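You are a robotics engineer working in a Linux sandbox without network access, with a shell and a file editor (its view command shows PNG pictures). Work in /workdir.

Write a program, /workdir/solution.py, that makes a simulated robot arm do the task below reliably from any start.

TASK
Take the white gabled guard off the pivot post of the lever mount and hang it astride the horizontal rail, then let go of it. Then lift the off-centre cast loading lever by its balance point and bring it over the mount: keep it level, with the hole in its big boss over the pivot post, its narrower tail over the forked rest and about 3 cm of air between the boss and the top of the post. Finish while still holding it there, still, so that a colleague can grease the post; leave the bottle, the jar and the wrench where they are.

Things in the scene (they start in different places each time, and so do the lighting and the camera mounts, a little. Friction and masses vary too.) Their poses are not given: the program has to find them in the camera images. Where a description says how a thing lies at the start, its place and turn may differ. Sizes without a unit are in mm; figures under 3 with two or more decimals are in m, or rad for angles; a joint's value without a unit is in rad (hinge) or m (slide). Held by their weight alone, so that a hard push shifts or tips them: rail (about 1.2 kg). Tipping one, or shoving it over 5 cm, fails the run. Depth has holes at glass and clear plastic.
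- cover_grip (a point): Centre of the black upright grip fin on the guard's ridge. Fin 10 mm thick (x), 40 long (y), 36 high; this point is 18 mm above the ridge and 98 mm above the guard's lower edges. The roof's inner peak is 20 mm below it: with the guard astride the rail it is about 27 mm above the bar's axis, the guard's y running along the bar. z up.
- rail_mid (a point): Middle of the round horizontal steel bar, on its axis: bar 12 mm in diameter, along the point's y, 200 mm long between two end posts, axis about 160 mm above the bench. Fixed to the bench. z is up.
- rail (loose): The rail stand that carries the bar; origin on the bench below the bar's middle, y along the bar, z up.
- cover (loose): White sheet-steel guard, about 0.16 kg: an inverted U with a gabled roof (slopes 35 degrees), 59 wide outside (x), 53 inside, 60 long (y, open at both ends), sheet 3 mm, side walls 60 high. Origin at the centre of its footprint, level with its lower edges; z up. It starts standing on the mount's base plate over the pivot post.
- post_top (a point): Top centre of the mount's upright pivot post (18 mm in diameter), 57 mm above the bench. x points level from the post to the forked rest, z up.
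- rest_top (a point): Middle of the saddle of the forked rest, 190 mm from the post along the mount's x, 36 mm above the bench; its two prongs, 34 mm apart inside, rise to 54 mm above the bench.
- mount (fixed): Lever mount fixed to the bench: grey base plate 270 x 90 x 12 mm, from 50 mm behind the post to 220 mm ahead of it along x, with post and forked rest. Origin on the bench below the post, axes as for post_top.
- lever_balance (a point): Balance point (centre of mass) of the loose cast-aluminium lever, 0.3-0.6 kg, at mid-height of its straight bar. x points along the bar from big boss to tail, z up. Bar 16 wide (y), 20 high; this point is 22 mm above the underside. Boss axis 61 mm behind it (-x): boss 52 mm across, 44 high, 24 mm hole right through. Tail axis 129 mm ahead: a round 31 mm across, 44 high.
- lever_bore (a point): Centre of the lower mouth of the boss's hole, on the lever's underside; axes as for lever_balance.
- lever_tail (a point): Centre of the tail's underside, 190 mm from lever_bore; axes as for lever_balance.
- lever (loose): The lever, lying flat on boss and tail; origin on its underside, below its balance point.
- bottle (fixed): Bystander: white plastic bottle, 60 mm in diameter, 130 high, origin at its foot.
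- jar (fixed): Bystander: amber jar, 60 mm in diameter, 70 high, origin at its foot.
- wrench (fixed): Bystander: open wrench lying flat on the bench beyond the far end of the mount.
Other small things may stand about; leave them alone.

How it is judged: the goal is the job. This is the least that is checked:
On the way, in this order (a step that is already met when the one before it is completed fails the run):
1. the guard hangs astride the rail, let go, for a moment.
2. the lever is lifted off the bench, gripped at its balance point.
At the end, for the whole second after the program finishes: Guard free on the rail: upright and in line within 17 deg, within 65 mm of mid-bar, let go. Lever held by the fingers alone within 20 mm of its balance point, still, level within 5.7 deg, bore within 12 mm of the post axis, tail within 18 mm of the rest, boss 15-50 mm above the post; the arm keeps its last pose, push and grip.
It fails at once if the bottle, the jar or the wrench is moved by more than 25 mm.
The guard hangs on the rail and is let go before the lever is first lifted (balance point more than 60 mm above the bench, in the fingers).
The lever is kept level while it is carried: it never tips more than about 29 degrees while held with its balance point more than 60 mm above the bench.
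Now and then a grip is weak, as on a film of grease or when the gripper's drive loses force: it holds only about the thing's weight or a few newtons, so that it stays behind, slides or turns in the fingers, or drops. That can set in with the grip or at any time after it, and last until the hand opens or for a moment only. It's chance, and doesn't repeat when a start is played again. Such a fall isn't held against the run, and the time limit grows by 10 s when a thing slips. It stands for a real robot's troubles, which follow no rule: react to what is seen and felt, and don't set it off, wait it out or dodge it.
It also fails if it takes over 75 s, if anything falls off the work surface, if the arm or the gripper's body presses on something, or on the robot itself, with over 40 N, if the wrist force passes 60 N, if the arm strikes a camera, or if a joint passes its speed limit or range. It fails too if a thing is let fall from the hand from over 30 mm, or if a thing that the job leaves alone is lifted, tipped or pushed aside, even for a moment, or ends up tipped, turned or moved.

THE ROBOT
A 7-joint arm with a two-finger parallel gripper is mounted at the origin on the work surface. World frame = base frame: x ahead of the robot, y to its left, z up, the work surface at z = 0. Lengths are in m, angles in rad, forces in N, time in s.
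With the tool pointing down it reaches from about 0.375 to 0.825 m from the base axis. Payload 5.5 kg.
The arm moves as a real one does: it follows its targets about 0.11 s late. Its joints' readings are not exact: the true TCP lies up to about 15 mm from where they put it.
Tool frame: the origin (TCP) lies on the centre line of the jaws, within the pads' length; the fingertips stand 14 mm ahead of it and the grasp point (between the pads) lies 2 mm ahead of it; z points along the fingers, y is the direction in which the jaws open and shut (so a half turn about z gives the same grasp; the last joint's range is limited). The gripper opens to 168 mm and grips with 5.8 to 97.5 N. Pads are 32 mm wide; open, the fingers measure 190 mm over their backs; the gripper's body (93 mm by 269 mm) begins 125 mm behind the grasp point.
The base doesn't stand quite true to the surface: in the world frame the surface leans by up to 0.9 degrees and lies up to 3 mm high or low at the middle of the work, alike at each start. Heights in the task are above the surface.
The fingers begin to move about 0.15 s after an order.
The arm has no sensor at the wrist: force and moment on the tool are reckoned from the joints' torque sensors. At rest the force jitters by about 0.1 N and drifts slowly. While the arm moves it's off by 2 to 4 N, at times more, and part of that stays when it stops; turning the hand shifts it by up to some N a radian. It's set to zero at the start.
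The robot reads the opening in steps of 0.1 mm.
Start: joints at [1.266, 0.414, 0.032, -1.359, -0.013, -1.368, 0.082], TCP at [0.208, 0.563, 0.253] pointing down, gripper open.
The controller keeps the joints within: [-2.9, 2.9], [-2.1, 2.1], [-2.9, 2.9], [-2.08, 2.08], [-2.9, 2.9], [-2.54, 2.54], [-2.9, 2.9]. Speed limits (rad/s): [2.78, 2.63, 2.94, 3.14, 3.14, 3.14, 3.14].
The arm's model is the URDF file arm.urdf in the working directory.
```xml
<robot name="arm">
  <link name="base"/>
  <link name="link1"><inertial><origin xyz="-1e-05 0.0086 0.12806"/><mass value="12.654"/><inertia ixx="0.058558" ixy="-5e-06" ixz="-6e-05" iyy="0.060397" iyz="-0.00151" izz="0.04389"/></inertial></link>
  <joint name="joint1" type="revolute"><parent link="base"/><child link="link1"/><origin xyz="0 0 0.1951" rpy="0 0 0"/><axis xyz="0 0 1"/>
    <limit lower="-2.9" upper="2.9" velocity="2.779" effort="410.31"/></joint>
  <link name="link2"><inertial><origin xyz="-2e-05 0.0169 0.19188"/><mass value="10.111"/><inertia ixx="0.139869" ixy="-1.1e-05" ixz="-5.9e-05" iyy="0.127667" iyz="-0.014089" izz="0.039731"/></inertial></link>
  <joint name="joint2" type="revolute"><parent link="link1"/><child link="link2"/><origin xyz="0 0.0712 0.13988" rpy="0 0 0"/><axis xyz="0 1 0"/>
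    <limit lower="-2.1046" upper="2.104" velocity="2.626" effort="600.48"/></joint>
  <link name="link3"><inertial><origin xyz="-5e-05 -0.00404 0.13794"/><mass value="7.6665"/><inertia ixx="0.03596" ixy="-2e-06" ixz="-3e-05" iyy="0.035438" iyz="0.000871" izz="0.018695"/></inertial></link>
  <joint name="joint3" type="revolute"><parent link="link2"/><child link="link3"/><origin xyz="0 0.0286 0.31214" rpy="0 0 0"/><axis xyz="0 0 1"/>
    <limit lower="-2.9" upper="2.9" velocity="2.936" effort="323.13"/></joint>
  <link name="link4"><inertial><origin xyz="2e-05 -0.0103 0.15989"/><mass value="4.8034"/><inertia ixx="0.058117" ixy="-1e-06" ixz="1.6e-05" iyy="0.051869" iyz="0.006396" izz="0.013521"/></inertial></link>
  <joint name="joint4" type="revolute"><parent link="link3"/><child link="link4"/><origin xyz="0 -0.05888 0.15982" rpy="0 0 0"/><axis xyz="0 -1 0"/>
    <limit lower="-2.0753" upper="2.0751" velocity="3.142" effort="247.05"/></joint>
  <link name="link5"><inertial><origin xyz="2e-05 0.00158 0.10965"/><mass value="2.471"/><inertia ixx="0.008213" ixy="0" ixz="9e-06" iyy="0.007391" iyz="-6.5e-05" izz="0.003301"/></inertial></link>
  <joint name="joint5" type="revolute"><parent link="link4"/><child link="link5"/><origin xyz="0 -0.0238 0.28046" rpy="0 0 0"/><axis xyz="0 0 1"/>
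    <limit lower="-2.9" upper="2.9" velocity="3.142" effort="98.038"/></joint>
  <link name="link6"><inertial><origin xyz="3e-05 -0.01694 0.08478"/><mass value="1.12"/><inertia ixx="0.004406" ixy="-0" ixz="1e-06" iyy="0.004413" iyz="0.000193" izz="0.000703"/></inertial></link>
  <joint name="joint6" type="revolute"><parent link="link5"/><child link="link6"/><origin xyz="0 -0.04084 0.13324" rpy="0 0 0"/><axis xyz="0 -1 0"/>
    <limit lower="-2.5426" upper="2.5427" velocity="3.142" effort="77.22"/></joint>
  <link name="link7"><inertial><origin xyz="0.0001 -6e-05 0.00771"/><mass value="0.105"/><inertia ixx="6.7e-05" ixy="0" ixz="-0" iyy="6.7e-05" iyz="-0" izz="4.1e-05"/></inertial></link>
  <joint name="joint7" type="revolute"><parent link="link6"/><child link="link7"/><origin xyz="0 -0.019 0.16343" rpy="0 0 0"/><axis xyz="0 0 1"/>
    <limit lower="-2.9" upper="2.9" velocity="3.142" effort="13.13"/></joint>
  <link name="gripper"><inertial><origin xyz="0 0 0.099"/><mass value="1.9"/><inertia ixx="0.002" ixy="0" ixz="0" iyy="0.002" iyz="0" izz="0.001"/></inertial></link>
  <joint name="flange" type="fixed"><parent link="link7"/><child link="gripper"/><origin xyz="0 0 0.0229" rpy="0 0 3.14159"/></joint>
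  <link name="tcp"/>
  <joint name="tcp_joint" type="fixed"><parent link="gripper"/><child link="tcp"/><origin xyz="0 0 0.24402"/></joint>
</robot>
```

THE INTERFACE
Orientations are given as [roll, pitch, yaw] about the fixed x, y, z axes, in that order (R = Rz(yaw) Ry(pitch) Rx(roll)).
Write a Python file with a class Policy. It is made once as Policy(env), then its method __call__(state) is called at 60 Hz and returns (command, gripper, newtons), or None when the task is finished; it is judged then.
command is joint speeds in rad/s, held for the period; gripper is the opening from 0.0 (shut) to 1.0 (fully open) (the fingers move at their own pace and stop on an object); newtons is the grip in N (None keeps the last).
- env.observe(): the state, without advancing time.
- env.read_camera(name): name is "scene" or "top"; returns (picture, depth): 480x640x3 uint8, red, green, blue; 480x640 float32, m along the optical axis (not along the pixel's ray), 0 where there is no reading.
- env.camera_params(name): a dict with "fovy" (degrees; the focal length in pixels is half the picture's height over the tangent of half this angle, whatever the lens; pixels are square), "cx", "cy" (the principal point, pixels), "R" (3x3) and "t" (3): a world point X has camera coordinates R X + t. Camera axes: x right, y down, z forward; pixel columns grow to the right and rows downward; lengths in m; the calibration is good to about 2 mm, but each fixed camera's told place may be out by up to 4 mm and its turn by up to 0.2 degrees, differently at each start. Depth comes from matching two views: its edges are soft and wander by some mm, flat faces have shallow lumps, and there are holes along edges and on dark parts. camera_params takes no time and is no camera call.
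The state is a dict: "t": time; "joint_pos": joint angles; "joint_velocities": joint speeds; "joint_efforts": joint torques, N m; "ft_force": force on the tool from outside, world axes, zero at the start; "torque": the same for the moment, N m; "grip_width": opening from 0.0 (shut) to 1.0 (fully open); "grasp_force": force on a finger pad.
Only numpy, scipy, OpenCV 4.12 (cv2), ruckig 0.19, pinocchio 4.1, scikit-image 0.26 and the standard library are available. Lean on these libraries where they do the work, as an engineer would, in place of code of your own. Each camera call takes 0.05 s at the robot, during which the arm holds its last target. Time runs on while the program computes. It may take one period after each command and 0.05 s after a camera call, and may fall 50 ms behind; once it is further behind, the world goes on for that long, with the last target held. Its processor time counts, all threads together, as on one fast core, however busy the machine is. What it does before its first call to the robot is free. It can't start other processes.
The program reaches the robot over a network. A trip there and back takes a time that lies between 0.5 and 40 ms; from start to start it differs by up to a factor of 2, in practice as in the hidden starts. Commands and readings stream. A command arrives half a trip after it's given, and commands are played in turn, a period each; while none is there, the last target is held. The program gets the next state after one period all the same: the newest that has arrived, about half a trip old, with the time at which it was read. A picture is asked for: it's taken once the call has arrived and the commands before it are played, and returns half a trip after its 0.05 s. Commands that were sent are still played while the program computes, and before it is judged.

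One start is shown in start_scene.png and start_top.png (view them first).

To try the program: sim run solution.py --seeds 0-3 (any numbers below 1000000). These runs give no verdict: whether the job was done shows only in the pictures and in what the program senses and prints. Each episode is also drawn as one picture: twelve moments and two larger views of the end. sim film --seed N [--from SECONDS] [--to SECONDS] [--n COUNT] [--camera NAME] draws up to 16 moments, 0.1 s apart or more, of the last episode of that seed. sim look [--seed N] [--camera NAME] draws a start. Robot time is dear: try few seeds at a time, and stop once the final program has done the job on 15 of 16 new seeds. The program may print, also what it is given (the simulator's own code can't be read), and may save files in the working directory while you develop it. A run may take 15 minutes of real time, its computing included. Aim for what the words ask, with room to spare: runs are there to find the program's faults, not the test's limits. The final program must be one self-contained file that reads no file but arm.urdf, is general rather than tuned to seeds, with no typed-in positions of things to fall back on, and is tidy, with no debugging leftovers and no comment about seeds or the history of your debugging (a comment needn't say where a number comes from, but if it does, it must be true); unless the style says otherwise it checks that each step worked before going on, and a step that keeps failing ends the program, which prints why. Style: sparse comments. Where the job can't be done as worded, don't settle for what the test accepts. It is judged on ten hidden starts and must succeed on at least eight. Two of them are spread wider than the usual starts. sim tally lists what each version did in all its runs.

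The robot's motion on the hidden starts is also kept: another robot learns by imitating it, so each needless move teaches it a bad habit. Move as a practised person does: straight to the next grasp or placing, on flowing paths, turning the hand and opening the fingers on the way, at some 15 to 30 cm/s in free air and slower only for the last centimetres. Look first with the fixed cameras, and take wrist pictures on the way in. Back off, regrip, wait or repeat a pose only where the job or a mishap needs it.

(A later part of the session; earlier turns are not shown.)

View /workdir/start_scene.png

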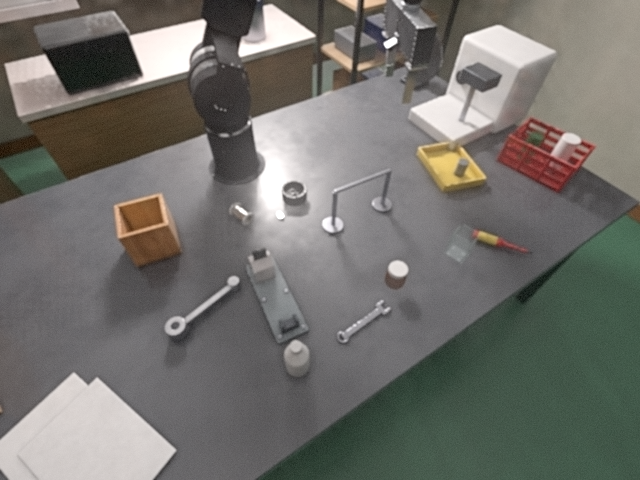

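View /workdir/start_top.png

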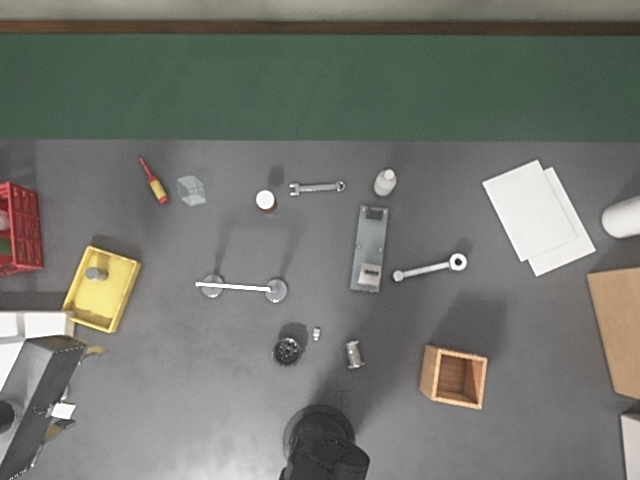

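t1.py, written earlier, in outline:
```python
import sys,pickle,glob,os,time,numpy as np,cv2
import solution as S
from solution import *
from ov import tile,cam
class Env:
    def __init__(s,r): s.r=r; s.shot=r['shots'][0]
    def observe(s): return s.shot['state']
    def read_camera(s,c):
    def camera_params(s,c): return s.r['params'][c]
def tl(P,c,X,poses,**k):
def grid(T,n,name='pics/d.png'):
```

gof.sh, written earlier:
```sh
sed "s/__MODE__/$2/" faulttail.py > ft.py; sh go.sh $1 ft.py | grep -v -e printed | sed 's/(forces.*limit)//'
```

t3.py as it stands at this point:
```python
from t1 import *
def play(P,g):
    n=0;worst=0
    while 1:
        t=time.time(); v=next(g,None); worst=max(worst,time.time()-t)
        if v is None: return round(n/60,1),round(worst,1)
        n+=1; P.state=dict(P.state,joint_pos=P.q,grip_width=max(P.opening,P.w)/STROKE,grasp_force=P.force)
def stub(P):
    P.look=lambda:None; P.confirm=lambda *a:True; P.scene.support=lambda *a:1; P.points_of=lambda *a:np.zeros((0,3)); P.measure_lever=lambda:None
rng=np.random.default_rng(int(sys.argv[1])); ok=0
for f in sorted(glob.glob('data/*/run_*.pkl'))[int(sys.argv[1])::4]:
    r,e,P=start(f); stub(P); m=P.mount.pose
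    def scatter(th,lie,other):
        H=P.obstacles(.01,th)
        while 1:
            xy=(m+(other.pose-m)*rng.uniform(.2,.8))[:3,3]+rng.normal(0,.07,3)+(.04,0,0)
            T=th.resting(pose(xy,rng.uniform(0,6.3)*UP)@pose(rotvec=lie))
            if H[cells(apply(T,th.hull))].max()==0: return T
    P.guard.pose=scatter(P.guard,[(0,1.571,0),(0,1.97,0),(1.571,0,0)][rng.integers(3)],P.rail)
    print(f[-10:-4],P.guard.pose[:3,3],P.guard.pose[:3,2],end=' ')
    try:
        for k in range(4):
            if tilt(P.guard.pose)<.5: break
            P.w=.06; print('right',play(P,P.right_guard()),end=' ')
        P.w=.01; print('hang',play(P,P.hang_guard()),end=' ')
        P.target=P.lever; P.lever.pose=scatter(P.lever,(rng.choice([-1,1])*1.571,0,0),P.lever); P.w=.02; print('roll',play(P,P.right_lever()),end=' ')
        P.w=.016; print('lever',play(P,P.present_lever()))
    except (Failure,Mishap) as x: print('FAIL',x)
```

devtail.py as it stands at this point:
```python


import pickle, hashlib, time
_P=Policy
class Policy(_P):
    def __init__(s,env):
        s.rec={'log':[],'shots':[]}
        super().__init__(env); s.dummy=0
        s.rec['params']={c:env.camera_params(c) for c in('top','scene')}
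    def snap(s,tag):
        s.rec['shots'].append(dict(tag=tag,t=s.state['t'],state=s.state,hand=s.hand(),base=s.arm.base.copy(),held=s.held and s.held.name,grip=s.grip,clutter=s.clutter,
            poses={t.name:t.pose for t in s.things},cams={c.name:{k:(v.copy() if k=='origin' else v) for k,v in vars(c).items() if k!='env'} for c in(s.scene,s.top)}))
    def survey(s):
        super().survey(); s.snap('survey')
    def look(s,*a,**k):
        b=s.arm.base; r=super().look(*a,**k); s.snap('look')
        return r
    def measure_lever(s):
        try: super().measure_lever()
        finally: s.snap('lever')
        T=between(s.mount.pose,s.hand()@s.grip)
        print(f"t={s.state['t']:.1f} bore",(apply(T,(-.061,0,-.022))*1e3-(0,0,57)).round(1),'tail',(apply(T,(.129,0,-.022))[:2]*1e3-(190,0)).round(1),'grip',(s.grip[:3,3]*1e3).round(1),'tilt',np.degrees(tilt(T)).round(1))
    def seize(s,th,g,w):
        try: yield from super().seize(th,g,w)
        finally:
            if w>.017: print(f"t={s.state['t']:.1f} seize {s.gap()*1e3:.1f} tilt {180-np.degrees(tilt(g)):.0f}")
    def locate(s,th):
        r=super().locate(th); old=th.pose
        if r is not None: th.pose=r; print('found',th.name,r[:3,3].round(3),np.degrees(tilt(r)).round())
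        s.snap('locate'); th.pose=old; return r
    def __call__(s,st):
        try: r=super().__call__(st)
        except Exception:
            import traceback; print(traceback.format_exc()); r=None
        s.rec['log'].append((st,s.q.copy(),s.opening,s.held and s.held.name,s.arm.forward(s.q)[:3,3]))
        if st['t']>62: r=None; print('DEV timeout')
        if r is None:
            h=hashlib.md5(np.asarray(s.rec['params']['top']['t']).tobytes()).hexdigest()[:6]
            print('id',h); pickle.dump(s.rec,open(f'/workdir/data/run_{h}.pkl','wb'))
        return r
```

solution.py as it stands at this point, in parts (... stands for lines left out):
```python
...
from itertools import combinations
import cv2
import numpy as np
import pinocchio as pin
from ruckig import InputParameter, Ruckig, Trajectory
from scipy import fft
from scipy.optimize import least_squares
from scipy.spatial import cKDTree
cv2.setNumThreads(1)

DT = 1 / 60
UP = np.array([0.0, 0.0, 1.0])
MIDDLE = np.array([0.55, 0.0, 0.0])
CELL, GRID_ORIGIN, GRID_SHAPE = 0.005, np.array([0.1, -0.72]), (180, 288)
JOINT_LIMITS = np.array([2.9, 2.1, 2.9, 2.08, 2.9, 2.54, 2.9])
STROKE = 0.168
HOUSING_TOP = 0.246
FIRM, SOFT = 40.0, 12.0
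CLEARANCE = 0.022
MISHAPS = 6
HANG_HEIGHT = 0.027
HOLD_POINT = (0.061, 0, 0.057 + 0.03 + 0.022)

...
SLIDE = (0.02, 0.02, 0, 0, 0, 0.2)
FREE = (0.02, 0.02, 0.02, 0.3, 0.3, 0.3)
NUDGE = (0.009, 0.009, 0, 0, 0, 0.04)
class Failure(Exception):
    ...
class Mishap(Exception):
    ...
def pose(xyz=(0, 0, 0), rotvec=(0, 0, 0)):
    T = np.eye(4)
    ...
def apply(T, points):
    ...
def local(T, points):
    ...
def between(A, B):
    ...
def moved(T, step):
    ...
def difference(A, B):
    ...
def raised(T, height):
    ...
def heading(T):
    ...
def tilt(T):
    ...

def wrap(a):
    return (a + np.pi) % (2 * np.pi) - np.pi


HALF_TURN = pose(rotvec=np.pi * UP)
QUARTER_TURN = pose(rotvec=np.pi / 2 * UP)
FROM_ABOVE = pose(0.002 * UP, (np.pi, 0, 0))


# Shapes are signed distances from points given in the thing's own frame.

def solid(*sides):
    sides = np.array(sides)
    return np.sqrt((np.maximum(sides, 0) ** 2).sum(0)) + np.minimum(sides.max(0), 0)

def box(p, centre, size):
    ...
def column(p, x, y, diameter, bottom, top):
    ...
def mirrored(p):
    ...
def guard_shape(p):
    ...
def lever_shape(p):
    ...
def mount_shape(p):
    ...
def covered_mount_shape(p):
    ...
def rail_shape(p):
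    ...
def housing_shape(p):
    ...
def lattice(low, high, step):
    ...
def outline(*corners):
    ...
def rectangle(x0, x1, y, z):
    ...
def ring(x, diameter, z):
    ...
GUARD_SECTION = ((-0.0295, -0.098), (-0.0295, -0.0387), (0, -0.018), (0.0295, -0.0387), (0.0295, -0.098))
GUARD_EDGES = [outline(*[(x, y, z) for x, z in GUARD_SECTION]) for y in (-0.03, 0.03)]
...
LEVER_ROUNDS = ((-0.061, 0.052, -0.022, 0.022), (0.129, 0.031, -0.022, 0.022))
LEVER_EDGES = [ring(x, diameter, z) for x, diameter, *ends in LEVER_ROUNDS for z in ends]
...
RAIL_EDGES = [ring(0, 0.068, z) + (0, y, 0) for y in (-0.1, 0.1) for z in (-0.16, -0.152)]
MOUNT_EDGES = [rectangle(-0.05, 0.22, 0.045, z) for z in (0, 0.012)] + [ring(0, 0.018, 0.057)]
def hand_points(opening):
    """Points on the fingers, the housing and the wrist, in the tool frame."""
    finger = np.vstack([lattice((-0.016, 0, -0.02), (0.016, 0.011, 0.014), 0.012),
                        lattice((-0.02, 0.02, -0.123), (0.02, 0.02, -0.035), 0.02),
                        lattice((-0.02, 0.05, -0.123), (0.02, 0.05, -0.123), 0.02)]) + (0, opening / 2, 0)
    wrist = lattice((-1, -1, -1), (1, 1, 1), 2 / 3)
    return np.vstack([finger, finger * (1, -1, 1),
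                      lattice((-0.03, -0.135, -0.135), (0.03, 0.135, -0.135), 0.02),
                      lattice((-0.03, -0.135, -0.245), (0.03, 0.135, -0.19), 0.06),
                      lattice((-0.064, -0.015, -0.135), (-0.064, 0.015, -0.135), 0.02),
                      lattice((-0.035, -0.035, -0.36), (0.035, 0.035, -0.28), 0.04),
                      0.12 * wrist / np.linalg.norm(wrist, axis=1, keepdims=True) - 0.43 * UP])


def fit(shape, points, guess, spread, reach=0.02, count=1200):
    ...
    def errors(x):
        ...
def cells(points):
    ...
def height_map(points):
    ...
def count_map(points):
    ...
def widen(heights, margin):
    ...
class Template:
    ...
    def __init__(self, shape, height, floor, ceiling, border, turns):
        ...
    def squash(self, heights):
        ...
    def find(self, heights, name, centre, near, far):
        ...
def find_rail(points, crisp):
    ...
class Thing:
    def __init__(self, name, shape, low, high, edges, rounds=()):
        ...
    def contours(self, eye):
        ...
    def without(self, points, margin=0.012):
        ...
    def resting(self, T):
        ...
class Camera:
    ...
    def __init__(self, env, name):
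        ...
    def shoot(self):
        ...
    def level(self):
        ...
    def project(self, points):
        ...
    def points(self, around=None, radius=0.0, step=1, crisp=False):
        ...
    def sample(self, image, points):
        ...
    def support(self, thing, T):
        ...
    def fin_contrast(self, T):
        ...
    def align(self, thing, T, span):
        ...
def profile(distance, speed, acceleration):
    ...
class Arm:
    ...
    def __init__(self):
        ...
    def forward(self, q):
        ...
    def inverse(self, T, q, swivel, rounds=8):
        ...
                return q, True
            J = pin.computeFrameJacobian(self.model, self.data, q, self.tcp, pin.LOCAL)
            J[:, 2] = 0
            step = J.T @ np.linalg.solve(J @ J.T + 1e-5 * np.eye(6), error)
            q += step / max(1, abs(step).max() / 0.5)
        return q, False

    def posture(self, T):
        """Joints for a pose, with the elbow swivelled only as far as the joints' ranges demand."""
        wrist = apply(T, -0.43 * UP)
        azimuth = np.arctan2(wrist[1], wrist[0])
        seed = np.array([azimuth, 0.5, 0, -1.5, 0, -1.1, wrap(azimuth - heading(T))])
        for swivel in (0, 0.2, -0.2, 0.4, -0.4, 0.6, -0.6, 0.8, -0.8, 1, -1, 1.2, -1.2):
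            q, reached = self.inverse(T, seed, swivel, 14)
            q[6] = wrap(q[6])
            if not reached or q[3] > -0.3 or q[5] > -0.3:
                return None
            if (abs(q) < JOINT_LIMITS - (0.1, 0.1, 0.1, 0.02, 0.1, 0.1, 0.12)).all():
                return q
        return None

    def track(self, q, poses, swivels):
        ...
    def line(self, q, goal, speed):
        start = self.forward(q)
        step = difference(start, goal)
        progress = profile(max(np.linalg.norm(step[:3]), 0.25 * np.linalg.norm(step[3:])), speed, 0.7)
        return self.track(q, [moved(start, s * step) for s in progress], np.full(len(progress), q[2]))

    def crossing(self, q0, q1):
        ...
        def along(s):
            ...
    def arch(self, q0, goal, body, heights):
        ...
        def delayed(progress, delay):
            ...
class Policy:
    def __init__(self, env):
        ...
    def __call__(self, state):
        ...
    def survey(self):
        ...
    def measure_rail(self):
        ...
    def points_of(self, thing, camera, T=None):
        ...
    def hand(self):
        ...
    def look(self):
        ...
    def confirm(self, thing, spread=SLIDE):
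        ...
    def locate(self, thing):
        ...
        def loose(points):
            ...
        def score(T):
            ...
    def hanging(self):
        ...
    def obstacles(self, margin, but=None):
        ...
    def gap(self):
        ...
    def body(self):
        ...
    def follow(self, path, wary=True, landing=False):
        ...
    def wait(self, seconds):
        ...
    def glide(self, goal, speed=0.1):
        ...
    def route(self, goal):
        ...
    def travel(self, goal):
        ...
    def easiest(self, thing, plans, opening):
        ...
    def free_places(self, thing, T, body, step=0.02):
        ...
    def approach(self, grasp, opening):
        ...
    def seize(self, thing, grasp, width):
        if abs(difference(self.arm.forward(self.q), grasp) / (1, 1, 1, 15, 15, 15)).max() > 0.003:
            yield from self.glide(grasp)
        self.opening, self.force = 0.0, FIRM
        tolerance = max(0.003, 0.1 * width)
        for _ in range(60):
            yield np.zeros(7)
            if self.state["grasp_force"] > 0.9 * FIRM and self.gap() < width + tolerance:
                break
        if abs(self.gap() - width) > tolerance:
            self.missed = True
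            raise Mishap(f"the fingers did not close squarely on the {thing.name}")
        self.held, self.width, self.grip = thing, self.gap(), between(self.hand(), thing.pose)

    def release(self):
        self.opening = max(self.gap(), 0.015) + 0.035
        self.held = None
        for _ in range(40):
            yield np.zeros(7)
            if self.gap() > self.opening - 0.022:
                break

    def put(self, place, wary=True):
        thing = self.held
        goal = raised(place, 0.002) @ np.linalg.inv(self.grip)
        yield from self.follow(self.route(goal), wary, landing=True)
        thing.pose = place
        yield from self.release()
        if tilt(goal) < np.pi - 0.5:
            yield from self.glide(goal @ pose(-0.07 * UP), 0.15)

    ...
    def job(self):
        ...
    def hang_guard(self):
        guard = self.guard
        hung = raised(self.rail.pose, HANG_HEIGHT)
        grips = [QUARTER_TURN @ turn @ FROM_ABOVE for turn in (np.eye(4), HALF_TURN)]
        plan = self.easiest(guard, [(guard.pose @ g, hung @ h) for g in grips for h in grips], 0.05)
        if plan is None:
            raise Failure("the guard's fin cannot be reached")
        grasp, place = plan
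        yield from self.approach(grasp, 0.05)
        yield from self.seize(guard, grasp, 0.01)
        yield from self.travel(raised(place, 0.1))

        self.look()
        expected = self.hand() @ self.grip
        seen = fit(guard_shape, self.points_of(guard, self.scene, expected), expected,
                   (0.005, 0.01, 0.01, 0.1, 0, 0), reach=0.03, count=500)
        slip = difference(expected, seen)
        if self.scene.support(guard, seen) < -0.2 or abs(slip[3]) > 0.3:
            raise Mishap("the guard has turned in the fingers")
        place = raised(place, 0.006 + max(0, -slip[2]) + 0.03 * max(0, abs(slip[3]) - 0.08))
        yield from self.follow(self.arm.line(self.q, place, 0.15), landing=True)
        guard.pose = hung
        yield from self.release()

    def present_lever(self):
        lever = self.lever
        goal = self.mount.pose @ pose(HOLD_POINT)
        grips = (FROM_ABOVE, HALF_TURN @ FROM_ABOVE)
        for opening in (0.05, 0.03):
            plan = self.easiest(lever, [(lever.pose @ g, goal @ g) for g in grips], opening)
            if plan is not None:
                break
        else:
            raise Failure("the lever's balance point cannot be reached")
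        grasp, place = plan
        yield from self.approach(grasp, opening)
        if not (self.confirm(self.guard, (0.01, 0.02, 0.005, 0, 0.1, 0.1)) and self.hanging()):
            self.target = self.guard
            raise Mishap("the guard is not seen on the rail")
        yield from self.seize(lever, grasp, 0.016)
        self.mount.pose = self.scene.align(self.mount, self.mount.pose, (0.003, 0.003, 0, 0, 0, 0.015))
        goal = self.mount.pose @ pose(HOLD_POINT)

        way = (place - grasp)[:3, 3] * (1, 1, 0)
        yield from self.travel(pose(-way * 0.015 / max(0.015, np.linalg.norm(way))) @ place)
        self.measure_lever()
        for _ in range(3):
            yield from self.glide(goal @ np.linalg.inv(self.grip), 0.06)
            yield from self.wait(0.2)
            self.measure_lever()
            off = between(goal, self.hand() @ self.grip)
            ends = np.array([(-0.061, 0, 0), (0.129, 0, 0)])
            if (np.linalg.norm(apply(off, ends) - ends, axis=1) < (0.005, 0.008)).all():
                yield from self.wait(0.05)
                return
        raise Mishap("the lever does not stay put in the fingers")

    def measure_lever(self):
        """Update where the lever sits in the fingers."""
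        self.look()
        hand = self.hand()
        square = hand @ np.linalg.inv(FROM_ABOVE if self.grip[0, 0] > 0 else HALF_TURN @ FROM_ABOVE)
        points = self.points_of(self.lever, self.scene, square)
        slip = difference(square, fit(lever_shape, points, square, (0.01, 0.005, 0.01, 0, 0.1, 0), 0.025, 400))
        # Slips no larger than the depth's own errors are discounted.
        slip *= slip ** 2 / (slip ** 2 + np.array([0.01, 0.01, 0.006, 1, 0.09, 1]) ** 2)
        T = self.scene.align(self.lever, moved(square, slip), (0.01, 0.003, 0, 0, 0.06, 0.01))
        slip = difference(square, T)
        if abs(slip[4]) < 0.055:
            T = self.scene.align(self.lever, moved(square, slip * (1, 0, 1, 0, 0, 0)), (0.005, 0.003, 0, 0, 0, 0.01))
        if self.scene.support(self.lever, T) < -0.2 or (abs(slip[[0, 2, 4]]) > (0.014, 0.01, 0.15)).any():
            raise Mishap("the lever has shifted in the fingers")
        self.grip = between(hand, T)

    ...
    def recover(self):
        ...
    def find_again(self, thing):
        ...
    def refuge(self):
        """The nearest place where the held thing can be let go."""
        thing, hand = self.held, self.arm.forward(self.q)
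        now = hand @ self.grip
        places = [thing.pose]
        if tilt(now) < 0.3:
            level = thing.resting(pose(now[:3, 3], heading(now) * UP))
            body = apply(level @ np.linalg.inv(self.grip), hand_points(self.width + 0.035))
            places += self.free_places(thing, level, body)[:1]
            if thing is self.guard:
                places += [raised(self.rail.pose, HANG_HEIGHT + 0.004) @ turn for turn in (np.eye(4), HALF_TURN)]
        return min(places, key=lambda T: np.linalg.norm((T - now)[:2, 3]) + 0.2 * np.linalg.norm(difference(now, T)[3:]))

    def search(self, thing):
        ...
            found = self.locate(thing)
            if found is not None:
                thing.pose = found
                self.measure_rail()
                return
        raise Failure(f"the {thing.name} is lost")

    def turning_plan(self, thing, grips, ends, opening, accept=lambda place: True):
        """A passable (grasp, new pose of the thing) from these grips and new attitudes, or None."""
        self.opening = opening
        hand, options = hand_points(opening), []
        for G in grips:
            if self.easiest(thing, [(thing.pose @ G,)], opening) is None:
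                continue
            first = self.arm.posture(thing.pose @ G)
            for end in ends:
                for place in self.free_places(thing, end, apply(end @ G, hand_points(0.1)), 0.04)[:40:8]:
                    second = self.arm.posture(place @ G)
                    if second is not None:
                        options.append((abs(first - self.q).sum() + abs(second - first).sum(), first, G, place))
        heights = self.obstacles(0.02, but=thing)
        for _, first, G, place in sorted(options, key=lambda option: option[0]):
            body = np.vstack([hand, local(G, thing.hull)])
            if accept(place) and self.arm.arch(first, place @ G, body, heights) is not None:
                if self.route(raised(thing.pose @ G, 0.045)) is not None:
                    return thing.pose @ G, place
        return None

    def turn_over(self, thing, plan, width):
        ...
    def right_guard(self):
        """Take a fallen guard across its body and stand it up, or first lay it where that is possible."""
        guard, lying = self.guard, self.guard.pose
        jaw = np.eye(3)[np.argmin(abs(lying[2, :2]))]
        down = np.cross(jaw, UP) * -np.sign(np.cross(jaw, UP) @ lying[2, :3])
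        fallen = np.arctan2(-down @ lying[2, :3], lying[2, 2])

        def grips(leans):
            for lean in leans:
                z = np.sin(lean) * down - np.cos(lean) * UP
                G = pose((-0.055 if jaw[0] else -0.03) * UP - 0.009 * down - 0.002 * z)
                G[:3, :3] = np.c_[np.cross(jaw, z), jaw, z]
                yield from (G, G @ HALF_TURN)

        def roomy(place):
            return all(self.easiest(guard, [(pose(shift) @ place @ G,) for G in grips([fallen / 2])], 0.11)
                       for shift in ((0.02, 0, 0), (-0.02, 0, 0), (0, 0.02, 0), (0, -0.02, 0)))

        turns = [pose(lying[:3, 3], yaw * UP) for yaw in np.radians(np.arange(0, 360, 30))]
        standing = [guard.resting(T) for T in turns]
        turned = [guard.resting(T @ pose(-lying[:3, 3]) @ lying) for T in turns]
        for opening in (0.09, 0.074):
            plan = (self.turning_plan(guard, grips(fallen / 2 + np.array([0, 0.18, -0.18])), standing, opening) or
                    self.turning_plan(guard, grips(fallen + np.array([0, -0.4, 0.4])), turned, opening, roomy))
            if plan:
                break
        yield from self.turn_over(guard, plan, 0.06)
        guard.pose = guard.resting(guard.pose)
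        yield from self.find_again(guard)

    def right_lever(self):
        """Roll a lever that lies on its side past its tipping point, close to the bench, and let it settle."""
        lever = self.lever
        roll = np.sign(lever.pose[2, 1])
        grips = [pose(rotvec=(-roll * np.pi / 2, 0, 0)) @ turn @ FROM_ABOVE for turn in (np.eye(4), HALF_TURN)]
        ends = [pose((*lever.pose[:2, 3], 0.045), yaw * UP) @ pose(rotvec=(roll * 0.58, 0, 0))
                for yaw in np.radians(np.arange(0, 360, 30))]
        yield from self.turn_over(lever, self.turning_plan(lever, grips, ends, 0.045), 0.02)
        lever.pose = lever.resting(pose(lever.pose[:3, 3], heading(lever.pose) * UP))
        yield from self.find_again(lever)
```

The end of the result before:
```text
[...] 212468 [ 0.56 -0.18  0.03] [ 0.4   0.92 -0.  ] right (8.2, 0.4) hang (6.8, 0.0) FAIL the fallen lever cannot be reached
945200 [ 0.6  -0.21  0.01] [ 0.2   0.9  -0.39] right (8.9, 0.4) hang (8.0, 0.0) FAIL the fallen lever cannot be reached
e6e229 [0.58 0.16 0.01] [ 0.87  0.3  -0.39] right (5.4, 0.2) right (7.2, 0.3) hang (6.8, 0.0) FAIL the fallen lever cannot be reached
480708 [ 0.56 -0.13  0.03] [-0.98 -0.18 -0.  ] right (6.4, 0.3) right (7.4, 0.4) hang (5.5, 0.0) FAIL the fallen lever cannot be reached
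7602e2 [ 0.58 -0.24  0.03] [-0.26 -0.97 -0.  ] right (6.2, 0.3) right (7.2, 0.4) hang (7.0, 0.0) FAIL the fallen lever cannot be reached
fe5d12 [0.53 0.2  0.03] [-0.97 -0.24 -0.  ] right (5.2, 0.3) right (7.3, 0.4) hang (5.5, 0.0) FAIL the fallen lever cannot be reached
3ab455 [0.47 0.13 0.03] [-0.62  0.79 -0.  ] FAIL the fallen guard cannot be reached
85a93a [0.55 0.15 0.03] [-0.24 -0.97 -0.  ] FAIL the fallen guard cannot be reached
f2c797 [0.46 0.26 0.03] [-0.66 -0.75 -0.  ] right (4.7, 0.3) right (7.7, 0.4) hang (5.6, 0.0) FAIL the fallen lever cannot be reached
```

```bash
cd /workdir; python3 - <<'E'
s=open('solution.py').read()
def rep(a,b):
    global s
    assert s.count(a)==1,a
    s=s.replace(a,b)
rep("def turning_plan(self, thing, grips, ends, opening, accept","def turning_plan(self, thing, grips, ends, width, opening, accept")
rep('''                for place in self.free_places(thing, end, apply(end @ G, hand_points(0.1)), 0.04)[:40:8]:
                    second = self.arm.posture(place @ G)
                    if second is not None:
''','''                for place in self.free_places(thing, end, apply(end @ G, released), 0.04)[:40:8]:
                    second = self.arm.posture(place @ G)
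                    if second is not None and self.arm.posture(place @ G @ BACK_OFF) is not None:
''')
rep("hand, options = hand_points(opening), []","hand, released, options = hand_points(opening), hand_points(width + LET_GO), []")
rep("goal @ pose(-0.07 * UP)","goal @ BACK_OFF")
rep("FROM_ABOVE = pose(0.002 * UP, (np.pi, 0, 0))\n","FROM_ABOVE = pose(0.002 * UP, (np.pi, 0, 0))\nBACK_OFF = pose(-0.07 * UP)\n")
rep("STROKE = 0.168\n","STROKE, LET_GO = 0.168, 0.035\n")
rep("max(self.gap(), 0.015) + 0.035","max(self.gap(), 0.015) + LET_GO")
rep("self.width + 0.035","self.width + LET_GO")
rep('''            plan = (self.turning_plan(guard, grips(fallen / 2 + np.array([0, 0.18, -0.18])), standing, opening) or
                    self.turning_plan(guard, grips(fallen + np.array([0, -0.4, 0.4])), turned, opening, roomy))
''','''            halfway, downward = grips(fallen / 2 + 0.18 * np.arange(-1, 2)), grips(fallen + 0.35 * np.arange(-2, 3))
            plan = (self.turning_plan(guard, halfway, standing, 0.06, opening) or
                    self.turning_plan(guard, downward, turned, 0.06, opening, roomy))
''')
rep("grips, ends, 0.045), 0.02)","grips, ends, 0.02, 0.045), 0.02)")
open('solution.py','w').write(s)
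E
for i in 0 1 2 3; do OMP_NUM_THREADS=1 python3 t3.py $i > o$i.txt 2>&1 & done; wait; cat o?.txt | cut -c1-7,42-
```

```text
05b877  ] right (5.8, 0.2) right (8.3, 0.5) hang (6.6, 0.0) roll (7.3, 0.2) lever (5.6, 0.0)
27d0dd  ] right (5.1, 0.4) FAIL the arm cannot reach with the guard
a486c2 0.  ] right (5.8, 0.5) right (7.5, 0.5) hang (5.4, 0.0) roll (6.4, 0.2) lever (5.0, 0.0)
0aa331 9] right (5.3, 0.4) right (8.1, 0.5) hang (5.7, 0.0) roll (7.2, 0.2) lever (4.8, 0.0)
4e0cbc 0.  ] FAIL the fallen guard cannot be reached
7e8373  ] right (5.8, 0.4) right (7.4, 0.4) hang (5.6, 0.0) roll (8.6, 0.2) lever (4.7, 0.0)
006749  ] right (6.8, 0.4) right (7.2, 0.4) hang (5.5, 0.0) roll (7.2, 0.2) lever (7.0, 0.0)
406d75 0.  ] right (7.1, 0.3) right (7.0, 0.4) hang (6.5, 0.0) roll (6.1, 0.2) lever (6.0, 0.0)
8f327d 0.39] right (8.1, 0.4) right (7.9, 0.4) hang (7.0, 0.0) roll (5.9, 0.2) lever (4.3, 0.0)
fa7f7e 9] right (4.4, 0.4) right (7.5, 0.5) hang (6.3, 0.0) roll (5.9, 0.2) lever (5.5, 0.0)
075059 9] right (5.8, 0.6) right (8.0, 0.3) hang (7.2, 0.0) roll (6.0, 0.2) lever (7.1, 0.0)
443835  ] right (8.2, 0.4) hang (5.9, 0.0) roll (7.9, 0.1) lever (5.8, 0.0)
dad287  ] right (6.8, 0.2) right (7.0, 0.5) hang (5.8, 0.0) roll (7.6, 0.2) lever (5.9, 0.0)
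1338c4 9] right (8.3, 0.4) hang (6.7, 0.0) roll (8.0, 0.2) lever (6.0, 0.0)
5bc69b 0.39] right (7.5, 0.2) right (8.2, 0.5) hang (7.7, 0.0) FAIL the arm cannot reach with the lever
860be6 0.  ] right (8.0, 0.4) hang (5.5, 0.0) roll (8.5, 0.2) lever (4.5, 0.0)
00eeeb  ] right (8.4, 0.1) hang (6.0, 0.0) roll (6.5, 0.2) lever (5.6, 0.0)
4ac90d 9] right (5.2, 0.5) right (7.5, 0.4) hang (7.8, 0.0) roll (6.8, 0.1) lever (6.8, 0.0)
99859a 0.  ] right (8.7, 0.2) hang (5.7, 0.0) roll (6.0, 0.2) lever (6.0, 0.0)
fff3ea 0.39] right (9.2, 0.4) hang (5.8, 0.0) roll (6.8, 0.2) lever (5.4, 0.0)
17eceb  ] right (8.6, 0.4) hang (5.9, 0.0) roll (7.2, 0.2) lever (6.0, 0.0)
83598c 0.39] right (6.4, 0.6) right (8.2, 0.5) hang (7.4, 0.0) roll (6.5, 0.2) lever (7.0, 0.0)
db67cf 0.  ] right (8.2, 0.2) hang (5.9, 0.0) roll (6.0, 0.2) lever (5.8, 0.0)
45ec62 0.  ] right (6.2, 0.5) right (7.5, 0.4) hang (6.8, 0.0) roll (5.6, 0.2) lever (4.7, 0.0)
640c0b 0.39] right (7.0, 0.4) right (8.1, 0.5) hang (5.9, 0.0) roll (6.7, 0.2) lever (5.7, 0.0)
d90341 9] FAIL the fallen guard cannot be reached
25f7ae 0.  ] right (8.2, 0.2) right (7.5, 0.5) hang (5.6, 0.0) roll (6.0, 0.2) FAIL the arm cannot reach with the lever
6b9e91  ] right (4.0, 0.3) right (7.5, 0.5) hang (5.8, 0.0) roll (7.9, 0.2) lever (5.8, 0.0)
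d70136 0.39] right (8.7, 0.3) right (8.1, 0.3) hang (7.0, 0.0) roll (6.5, 0.2) lever (6.6, 0.0)
212468 0.  ] right (8.2, 0.5) hang (6.7, 0.0) roll (8.8, 0.2) lever (5.8, 0.0)
945200 0.39] right (8.9, 0.4) hang (8.0, 0.0) roll (6.0, 0.2) lever (4.5, 0.0)
e6e229 9] right (5.4, 0.4) right (7.7, 0.3) hang (6.5, 0.0) roll (6.5, 0.2) lever (8.8, 0.0)
480708 0.  ] right (6.2, 0.4) right (8.0, 0.4) hang (5.8, 0.0) roll (6.9, 0.2) lever (4.3, 0.0)
7602e2 0.  ] right (7.0, 0.4) right (7.9, 0.4) hang (5.7, 0.0) roll (7.1, 0.2) lever (4.5, 0.0)
fe5d12  ] right (5.4, 0.3) right (7.4, 0.5) hang (5.7, 0.0) roll (7.7, 0.2) lever (5.0, 0.0)
3ab455  ] right (7.2, 0.2) right (7.6, 0.4) hang (6.3, 0.0) roll (7.5, 0.2) lever (5.8, 0.0)
85a93a 9] right (8.2, 0.5) hang (7.5, 0.0) roll (6.2, 0.2) lever (5.6, 0.0)
f2c797  ] right (8.5, 0.4) hang (7.0, 0.0) roll (6.3, 0.2) lever (5.8, 0.0)
```

```bash
cd /workdir; cat > t10.py <<'E'
from t1 import *
exec(open('t3.py').read().split('rng=')[0])
rng=np.random.default_rng(int(sys.argv[1]))
r,e,P=start('data/old/run_1338c4.pkl'); stub(P); q0=P.q.copy(); P.clutter[70:,:]=0; P.scene.align=lambda th,T,s:T
bad=0;N=0;V=[];TT=[]
trk=P.arm.track
def spy(q,poses,sw):
    r=trk(q,poses,sw)
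    if r is None:
        for T,s in zip(poses,sw):
            q2,ok=P.arm.inverse(T,q,s)
            if not ok or (abs(q2)>JOINT_LIMITS-.005).any() or abs(q2-q).max()>2.3*DT: print('   track',ok,q2,(q2-q)*60,T[:3,3]); break
            q=q2
    return r
P.arm.track=spy
while N<120:
    P.q=q0.copy(); P.held=None; P.state=dict(P.state,joint_pos=q0); sg=rng.choice([-1,1]); P.force=FIRM; P.opening=STROKE
    P.mount.pose=pose((rng.uniform(.385,.56),rng.uniform(-.18,.18),0),rng.uniform(-.5,.5)*UP)
    P.guard.pose=P.mount.pose@pose(.11*UP,rng.uniform(-.8,.8)*UP)
    P.rail.pose=pose((rng.uniform(.33,.66),sg*rng.uniform(.16,.45),.16),rng.uniform(-.7,.7)*UP)
    P.lever.pose=pose((rng.uniform(.32,.68),-sg*rng.uniform(.15,.48),.022),rng.uniform(-3.2,3.2)*UP)
    if any(not .385<np.hypot(*t.pose[:2,3])<.8 for t in P.things): continue
    if any((P.obstacles(.03,t)[cells(apply(t.pose,t.hull))]>0).any() for t in(P.lever,P.rail)): continue
    N+=1
    try:
        P.w=.01; P.target=P.guard; a=play(P,P.hang_guard()); P.w=.016; P.target=P.lever; b=play(P,P.present_lever()); TT.append(a[0]+b[0])
    except (Failure,Mishap) as x:
        bad+=1; print(x,[(t.pose[:2,3].round(2).tolist(),round(np.degrees(heading(t.pose)))) for t in P.things[1:]])
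print('bad',bad,'of',N,'time',np.mean(TT),max(TT))
E
for i in 0 1 2 3; do OMP_NUM_THREADS=1 python3 t10.py $i > o$i.txt 2>&1 & done; wait; cat o?.txt
```

```text
the arm cannot reach with the guard [([0.55, 0.38], -41), ([0.5, 0.05], 7), ([0.66, -0.44], 15)]
the arm cannot reach with the guard [([0.59, 0.45], -9), ([0.53, 0.17], 20), ([0.65, -0.44], 0)]
   track True [-0.3   0.36  0.   -2.08 -0.02 -0.71 -0.62] [-0.    0.15  0.   -0.06 -0.    0.21  0.  ] [ 0.4  -0.17  0.03]
the arm cannot reach with the lever [([0.4, -0.17], 19), ([0.5, 0.1], 6), ([0.37, 0.31], 25)]
   track True [-0.43  0.37  0.   -2.08 -0.02 -0.7  -0.12] [-0.    0.05  0.   -0.02 -0.    0.07  0.  ] [ 0.38 -0.22  0.02]
the arm cannot reach with the lever [([0.38, -0.22], -17), ([0.47, -0.13], -24), ([0.61, 0.42], 1)]
   track True [ 0.21  0.12  0.   -2.08 -0.01 -0.96  1.6 ] [-0.    0.14  0.   -0.14 -0.    0.27  0.  ] [0.39 0.04 0.13]
the arm cannot reach with the guard [([0.62, -0.38], 177), ([0.39, 0.04], -23), ([0.65, 0.17], -29)]
   track True [ 0.29  0.14  0.   -2.08 -0.01 -0.94 -1.11] [-0.    0.14  0.   -0.13 -0.    0.26  0.  ] [0.39 0.07 0.12]
the arm cannot reach with the guard [([0.66, -0.27], -26), ([0.39, 0.07], 28), ([0.38, 0.39], 11)]
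   track True [ 0.18  0.15  0.   -2.08 -0.01 -0.93  1.38] [-0.    0.13  0.   -0.11 -0.    0.24  0.  ] [0.39 0.03 0.12]
the arm cannot reach with the guard [([0.43, -0.36], 81), ([0.39, 0.03], 15), ([0.66, 0.33], -6)]
   track True [ 0.09  0.16  0.   -2.08 -0.01 -0.91 -0.74] [-0.    0.06  0.   -0.05 -0.    0.1   0.  ] [ 0.4  -0.01  0.11]
the arm cannot reach with the guard [([0.67, 0.21], 146), ([0.4, -0.01], -21), ([0.65, -0.36], 18)]
bad 8 of 120 time 14.089285714285714 16.3
   track True [-0.39  0.38 -0.2  -2.08  0.1  -0.7  -0.27] [-0.01  0.15  0.   -0.05  0.07  0.19 -0.06] [ 0.32 -0.26  0.03]
the arm cannot reach with the lever [([0.32, -0.26], 158), ([0.54, -0.13], 27), ([0.62, 0.42], -38)]
   track True [ 0.27  0.12  0.   -2.08 -0.01 -0.95 -0.42] [-0.    0.14  0.   -0.13 -0.    0.27  0.  ] [0.39 0.06 0.13]
the arm cannot reach with the guard [([0.4, -0.3], -56), ([0.39, 0.06], -19), ([0.63, 0.43], 18)]
   track True [ 0.21  0.13  0.   -2.08 -0.01 -0.95 -0.18] [-0.    0.14  0.   -0.13 -0.    0.27  0.  ] [0.39 0.04 0.13]
the arm cannot reach with the guard [([0.37, 0.44], -35), ([0.39, 0.04], -26), ([0.47, -0.29], 26)]
   track True [-0.11  0.15  0.   -2.08 -0.01 -0.93 -0.99] [-0.    0.13  0.   -0.11 -0.    0.24  0.  ] [ 0.39 -0.09  0.12]
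the arm cannot reach with the guard [([0.39, 0.24], -16), ([0.39, -0.09], -11), ([0.4, -0.35], -22)]
   track True [ 0.16  0.14  0.   -2.08 -0.01 -0.94  1.45] [-0.    0.14  0.   -0.13 -0.    0.26  0.  ] [0.39 0.02 0.12]
the arm cannot reach with the guard [([0.43, 0.19], 53), ([0.39, 0.02], -20), ([0.63, -0.37], 39)]
bad 5 of 120 time 14.126086956521739 15.8
the arm cannot reach with the guard [([0.64, -0.35], -23), ([0.44, 0.08], -22), ([0.65, 0.44], -20)]
   track True [ 0.22  0.11  0.   -2.08 -0.01 -0.96 -0.54] [-0.    0.14  0.   -0.14 -0.    0.27  0.  ] [0.39 0.04 0.13]
the arm cannot reach with the guard [([0.59, 0.36], 32), ([0.39, 0.04], -13), ([0.43, -0.37], 7)]
the arm cannot reach with the guard [([0.45, -0.24], -132), ([0.41, -0.01], 0), ([0.66, 0.43], 40)]
   track True [ 0.14  0.13 -0.   -2.08 -0.01 -0.95  1.04] [-0.    0.14  0.   -0.13 -0.    0.27  0.  ] [0.39 0.01 0.13]
the arm cannot reach with the guard [([0.6, 0.45], -125), ([0.39, 0.01], 11), ([0.64, -0.34], 8)]
bad 4 of 120 time 14.043103448275861 16.1
   track True [-0.    0.15  0.   -2.08 -0.01 -0.92 -0.66] [-0.    0.12  0.   -0.11 -0.    0.22  0.  ] [ 0.39 -0.05  0.12]
the arm cannot reach with the guard [([0.43, -0.31], 128), ([0.39, -0.05], -24), ([0.4, 0.41], -30)]
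   track True [-0.01  0.15 -0.   -2.08 -0.01 -0.93 -1.41] [-0.    0.13  0.   -0.11 -0.    0.24  0.  ] [ 0.39 -0.05  0.12]
the arm cannot reach with the guard [([0.66, -0.15], 44), ([0.39, -0.05], 3), ([0.52, 0.28], 16)]
   track True [ 0.08  0.12  0.   -2.08 -0.01 -0.96  1.06] [-0.    0.14  0.   -0.14 -0.    0.27  0.  ] [ 0.39 -0.01  0.13]
the arm cannot reach with the guard [([0.5, -0.42], 119), ([0.39, -0.01], 18), ([0.46, 0.26], -37)]
the arm cannot reach with the guard [([0.38, 0.24], 16), ([0.49, -0.11], 10), ([0.66, -0.44], 6)]
   track True [-0.01  0.14  0.   -2.08 -0.01 -0.93 -0.86] [-0.    0.13  0.   -0.12 -0.    0.25  0.  ] [ 0.39 -0.05  0.12]
the arm cannot reach with the guard [([0.42, -0.35], 106), ([0.39, -0.05], -6), ([0.34, 0.36], -39)]
   track True [-0.56  0.33  0.   -2.08 -0.02 -0.74  2.72] [-0.    0.18  0.   -0.08 -0.    0.26  0.  ] [ 0.34 -0.27  0.04]
the arm cannot reach with the lever [([0.34, -0.27], 173), ([0.56, -0.09], 16), ([0.59, 0.35], 30)]
bad 6 of 120 time 14.16140350877193 16.2
```

```bash
cd /workdir; python3 - <<'E'
s=open('solution.py').read()
def rep(a,b):
    global s
    assert s.count(a)==1,a
    s=s.replace(a,b)
rep('''    def posture(self, T):
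        """Joints for a pose, with the elbow swivelled only as far as the joints' ranges demand."""
        wrist = apply(T, -0.43 * UP)
''','''    def eased(self, T):
        """A downward pose, leant by a few degrees if the wrist would be too near the shoulder or too far from it."""
        if tilt(T) > np.pi - 0.4:
            tangent = np.cross(UP, T[:3, 3]) / np.hypot(*T[:2, 3])
            for lean in sorted(np.linspace(-0.18, 0.18, 37), key=abs):
                leant = pose(T[:3, 3], lean * tangent) @ pose(-T[:3, 3]) @ T
                if 0.47 < np.linalg.norm(apply(leant, WRIST) - apply(self.base, SHOULDER)) < 0.86:
                    return leant
        return T

    def posture(self, T):
        """Joints for a pose, with the elbow swivelled only as far as the joints' ranges demand."""
        T = self.eased(T)
        wrist = apply(T, WRIST)
''')
rep("        step = difference(start, goal)\n","        step = difference(start, self.eased(goal))\n")
rep("keepdims=True) - 0.43 * UP])","keepdims=True) + WRIST])")
rep("STROKE, LET_GO","SHOULDER, WRIST = 0.335 * UP, -0.43 * UP\nSTROKE, LET_GO")
rep('''        self.held, self.width, self.grip = thing, self.gap(), between(self.hand(), thing.pose)
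''','''        # The jaws centre the thing and turn it square to themselves.
        grip = between(self.hand(), thing.pose)
        across = grip[:3, np.argmax(abs(grip[1, :3]))]
        grip = pose(rotvec=np.cross(across, (0, np.sign(across[1]), 0))) @ grip
        grip[1, 3] = 0
        self.held, self.width, self.grip = thing, self.gap(), grip
''')
rep('''        goal = self.mount.pose @ pose(HOLD_POINT)

        way =''','''        goal, seated = self.mount.pose @ pose(HOLD_POINT), self.grip
        place = goal @ np.linalg.inv(seated)

        way =''')
rep("        grasp, place = plan\n        yield from self.approach(grasp, opening)","        grasp = plan[0]\n        yield from self.approach(grasp, opening)")
s=s.replace("self.measure_lever()","self.measure_lever(seated)")
rep("def measure_lever(self):","def measure_lever(self, seated):")
rep('"""Update where the lever sits in the fingers."""','"""Update where the lever sits in the fingers, starting from how it was seated when gripped."""')
rep("square = hand @ np.linalg.inv(FROM_ABOVE if self.grip[0, 0] > 0 else HALF_TURN @ FROM_ABOVE)","square = hand @ seated")
rep("        if abs(difference(self.arm.forward(self.q), grasp) / (1,","        if abs(difference(self.arm.forward(self.q), self.arm.eased(grasp)) / (1,")
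open('solution.py','w').write(s)
E
sed -i 's/measure_lever=lambda:None/measure_lever=lambda *a:None/' t3.py; sed -i 's/def measure_lever(s):/def measure_lever(s,a):/;s/super().measure_lever()/super().measure_lever(a)/' devtail.py
for i in 0 1 2 3; do OMP_NUM_THREADS=1 python3 t10.py $i > o$i.txt 2>&1 & done; wait; cat o?.txt
for i in 0 1 2 3; do OMP_NUM_THREADS=1 python3 t3.py $i > o$i.txt 2>&1 & done; wait; cat o?.txt | grep -e FAIL -e Error
```

```text
bad 0 of 120 time 14.075833333333332 16.3
bad 0 of 120 time 14.120000000000001 15.8
bad 0 of 120 time 14.055833333333334 16.1
bad 0 of 120 time 14.171666666666665 16.2
27d0dd [0.48 0.02 0.03] [-1.    0.08 -0.  ] right (5.1, 0.5) FAIL the arm cannot reach with the guard
4e0cbc [ 0.45 -0.37  0.03] [-0.45 -0.89 -0.  ] FAIL the fallen guard cannot be reached
d90341 [0.68 0.16 0.01] [-0.19 -0.9  -0.39] FAIL the fallen guard cannot be reached
```

```bash
cd /workdir; mv data/run_* data/r2/; sh gof.sh 56-59 "('guard','drop',35,65)"; sh gof.sh 62 "('lever','drop',87,88)";  sh gof.sh 65 "('lever','drop',118,119)"
```

```text
seed 56: ran (39.26 s, 1.31 s of it while the program computed)
  peaks : {'wrist_N': 18.58, 'joint_speed': 0.45}
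    FAULT ('guard', 'drop', 50)
    At 5.5 s the guard slipped out.
    found guard [ 0.615 -0.151  0.012] 113.0
    t=12.8 seize 59.5 tilt 1
    t=19.1 seize 60.1 tilt 46
    t=37.1 bore [ 0.8 16.3 31.3] tail [ 0.8 16.9] grip [-0.6 -1.2  1.3] tilt 0.4
    t=37.9 bore [ 0.3 -1.2 29.8] tail [ 0.3 -1.3] grip [-0.8 -1.8  1.5] tilt 0.1
    id 8a8d70
seed 57: ran (35.21 s, 0.91 s of it while the program computed)
  peaks : {'wrist_N': 11.18, 'joint_speed': 0.45}
    FAULT ('guard', 'drop', 58)
    At 5.6 s the guard slipped out.
    found guard [ 0.46  -0.15   0.029] 90.0
    t=12.9 seize 61.0 tilt 35
    At 21.3 s the grip on the guard is weak.
    t=33.2 bore [-1.5 10.9 33.2] tail [-1.5  9.7] grip [-1.5  1.   1.5] tilt 0.3
    t=33.9 bore [ 0.  -0.7 30.1] tail [ 0.  -0.6] grip [-1.2  0.7  1.9] tilt 0.0
    id 9b669d
seed 58: ran (44.23 s, 1.48 s of it while the program computed)
  peaks : {'wrist_N': 20.75, 'joint_speed': 0.45}
    FAULT ('guard', 'drop', 43)
    At 5.2 s the guard slipped out.
    found guard [ 0.733 -0.054  0.031] 89.0
    t=12.7 seize 60.1 tilt 3
    t=18.6 seize 63.8 tilt 36
    At 28.4 s the grip on the guard is weak.
    t=42.1 bore [-8.3 16.4 32.7] tail [-8.3 15.1] grip [2.8 1.4 1.7] tilt 0.2
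    t=42.9 bore [ 2.  -0.6 29.9] tail [ 2.  -0.5] grip [1.7 1.8 2.2] tilt 0.1
    id e395d5
seed 59: stopped at 12.52 s: the force at the wrist passed 60 N (12.52 s, 0.95 s of it while the program computed)
  peaks : {'wrist_N': 68.65, 'joint_speed': 0.23}
    FAULT ('guard', 'drop', 53)
    At 5.6 s the guard slipped out.
    found guard [0.466 0.216 0.028] 92.0
    t=12.5 seize 90.0 tilt 2
seed 56 drawn, picture: /workdir/pics/film_67_56.png
seed 57 drawn, picture: /workdir/pics/film_67_57.png
seed 58 drawn, picture: /workdir/pics/film_67_58.png
seed 59 drawn, picture: /workdir/pics/film_67_59.png
4 run
seed 62: ran (31.95 s, 0.62 s of it while the program computed)
  peaks : {'wrist_N': 8.11, 'joint_speed': 0.36}
    FAULT ('lever', 'drop', 87)
    At 13.6 s the lever slipped out.
    found lever [ 0.498 -0.007  0.022] 81.0
    t=20.5 seize 21.0 tilt 9
    At 27.3 s the fingers did not close squarely on the lever.
    found lever [ 0.379 -0.267  0.021] 102.0
    Stopped: the fallen lever cannot be reached.
    id 34e4c5
seed 62 drawn, picture: /workdir/pics/film_68_62.png
1 run
seed 65: ran (16.52 s, 0.16 s of it while the program computed)
  peaks : {'wrist_N': 8.0, 'joint_speed': 0.34}
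    FAULT ('lever', 'drop', 118)
    t=14.3 bore [ 3.2 12.5 31.7] tail [ 3.2 12. ] grip [ 1.4 -1.1  1.7] tilt 0.1
    At 14.6 s the lever slipped out.
    Stopped: the lever's balance point cannot be reached.
    id 1e90d7
seed 65 drawn, picture: /workdir/pics/film_69_65.png
1 run
```

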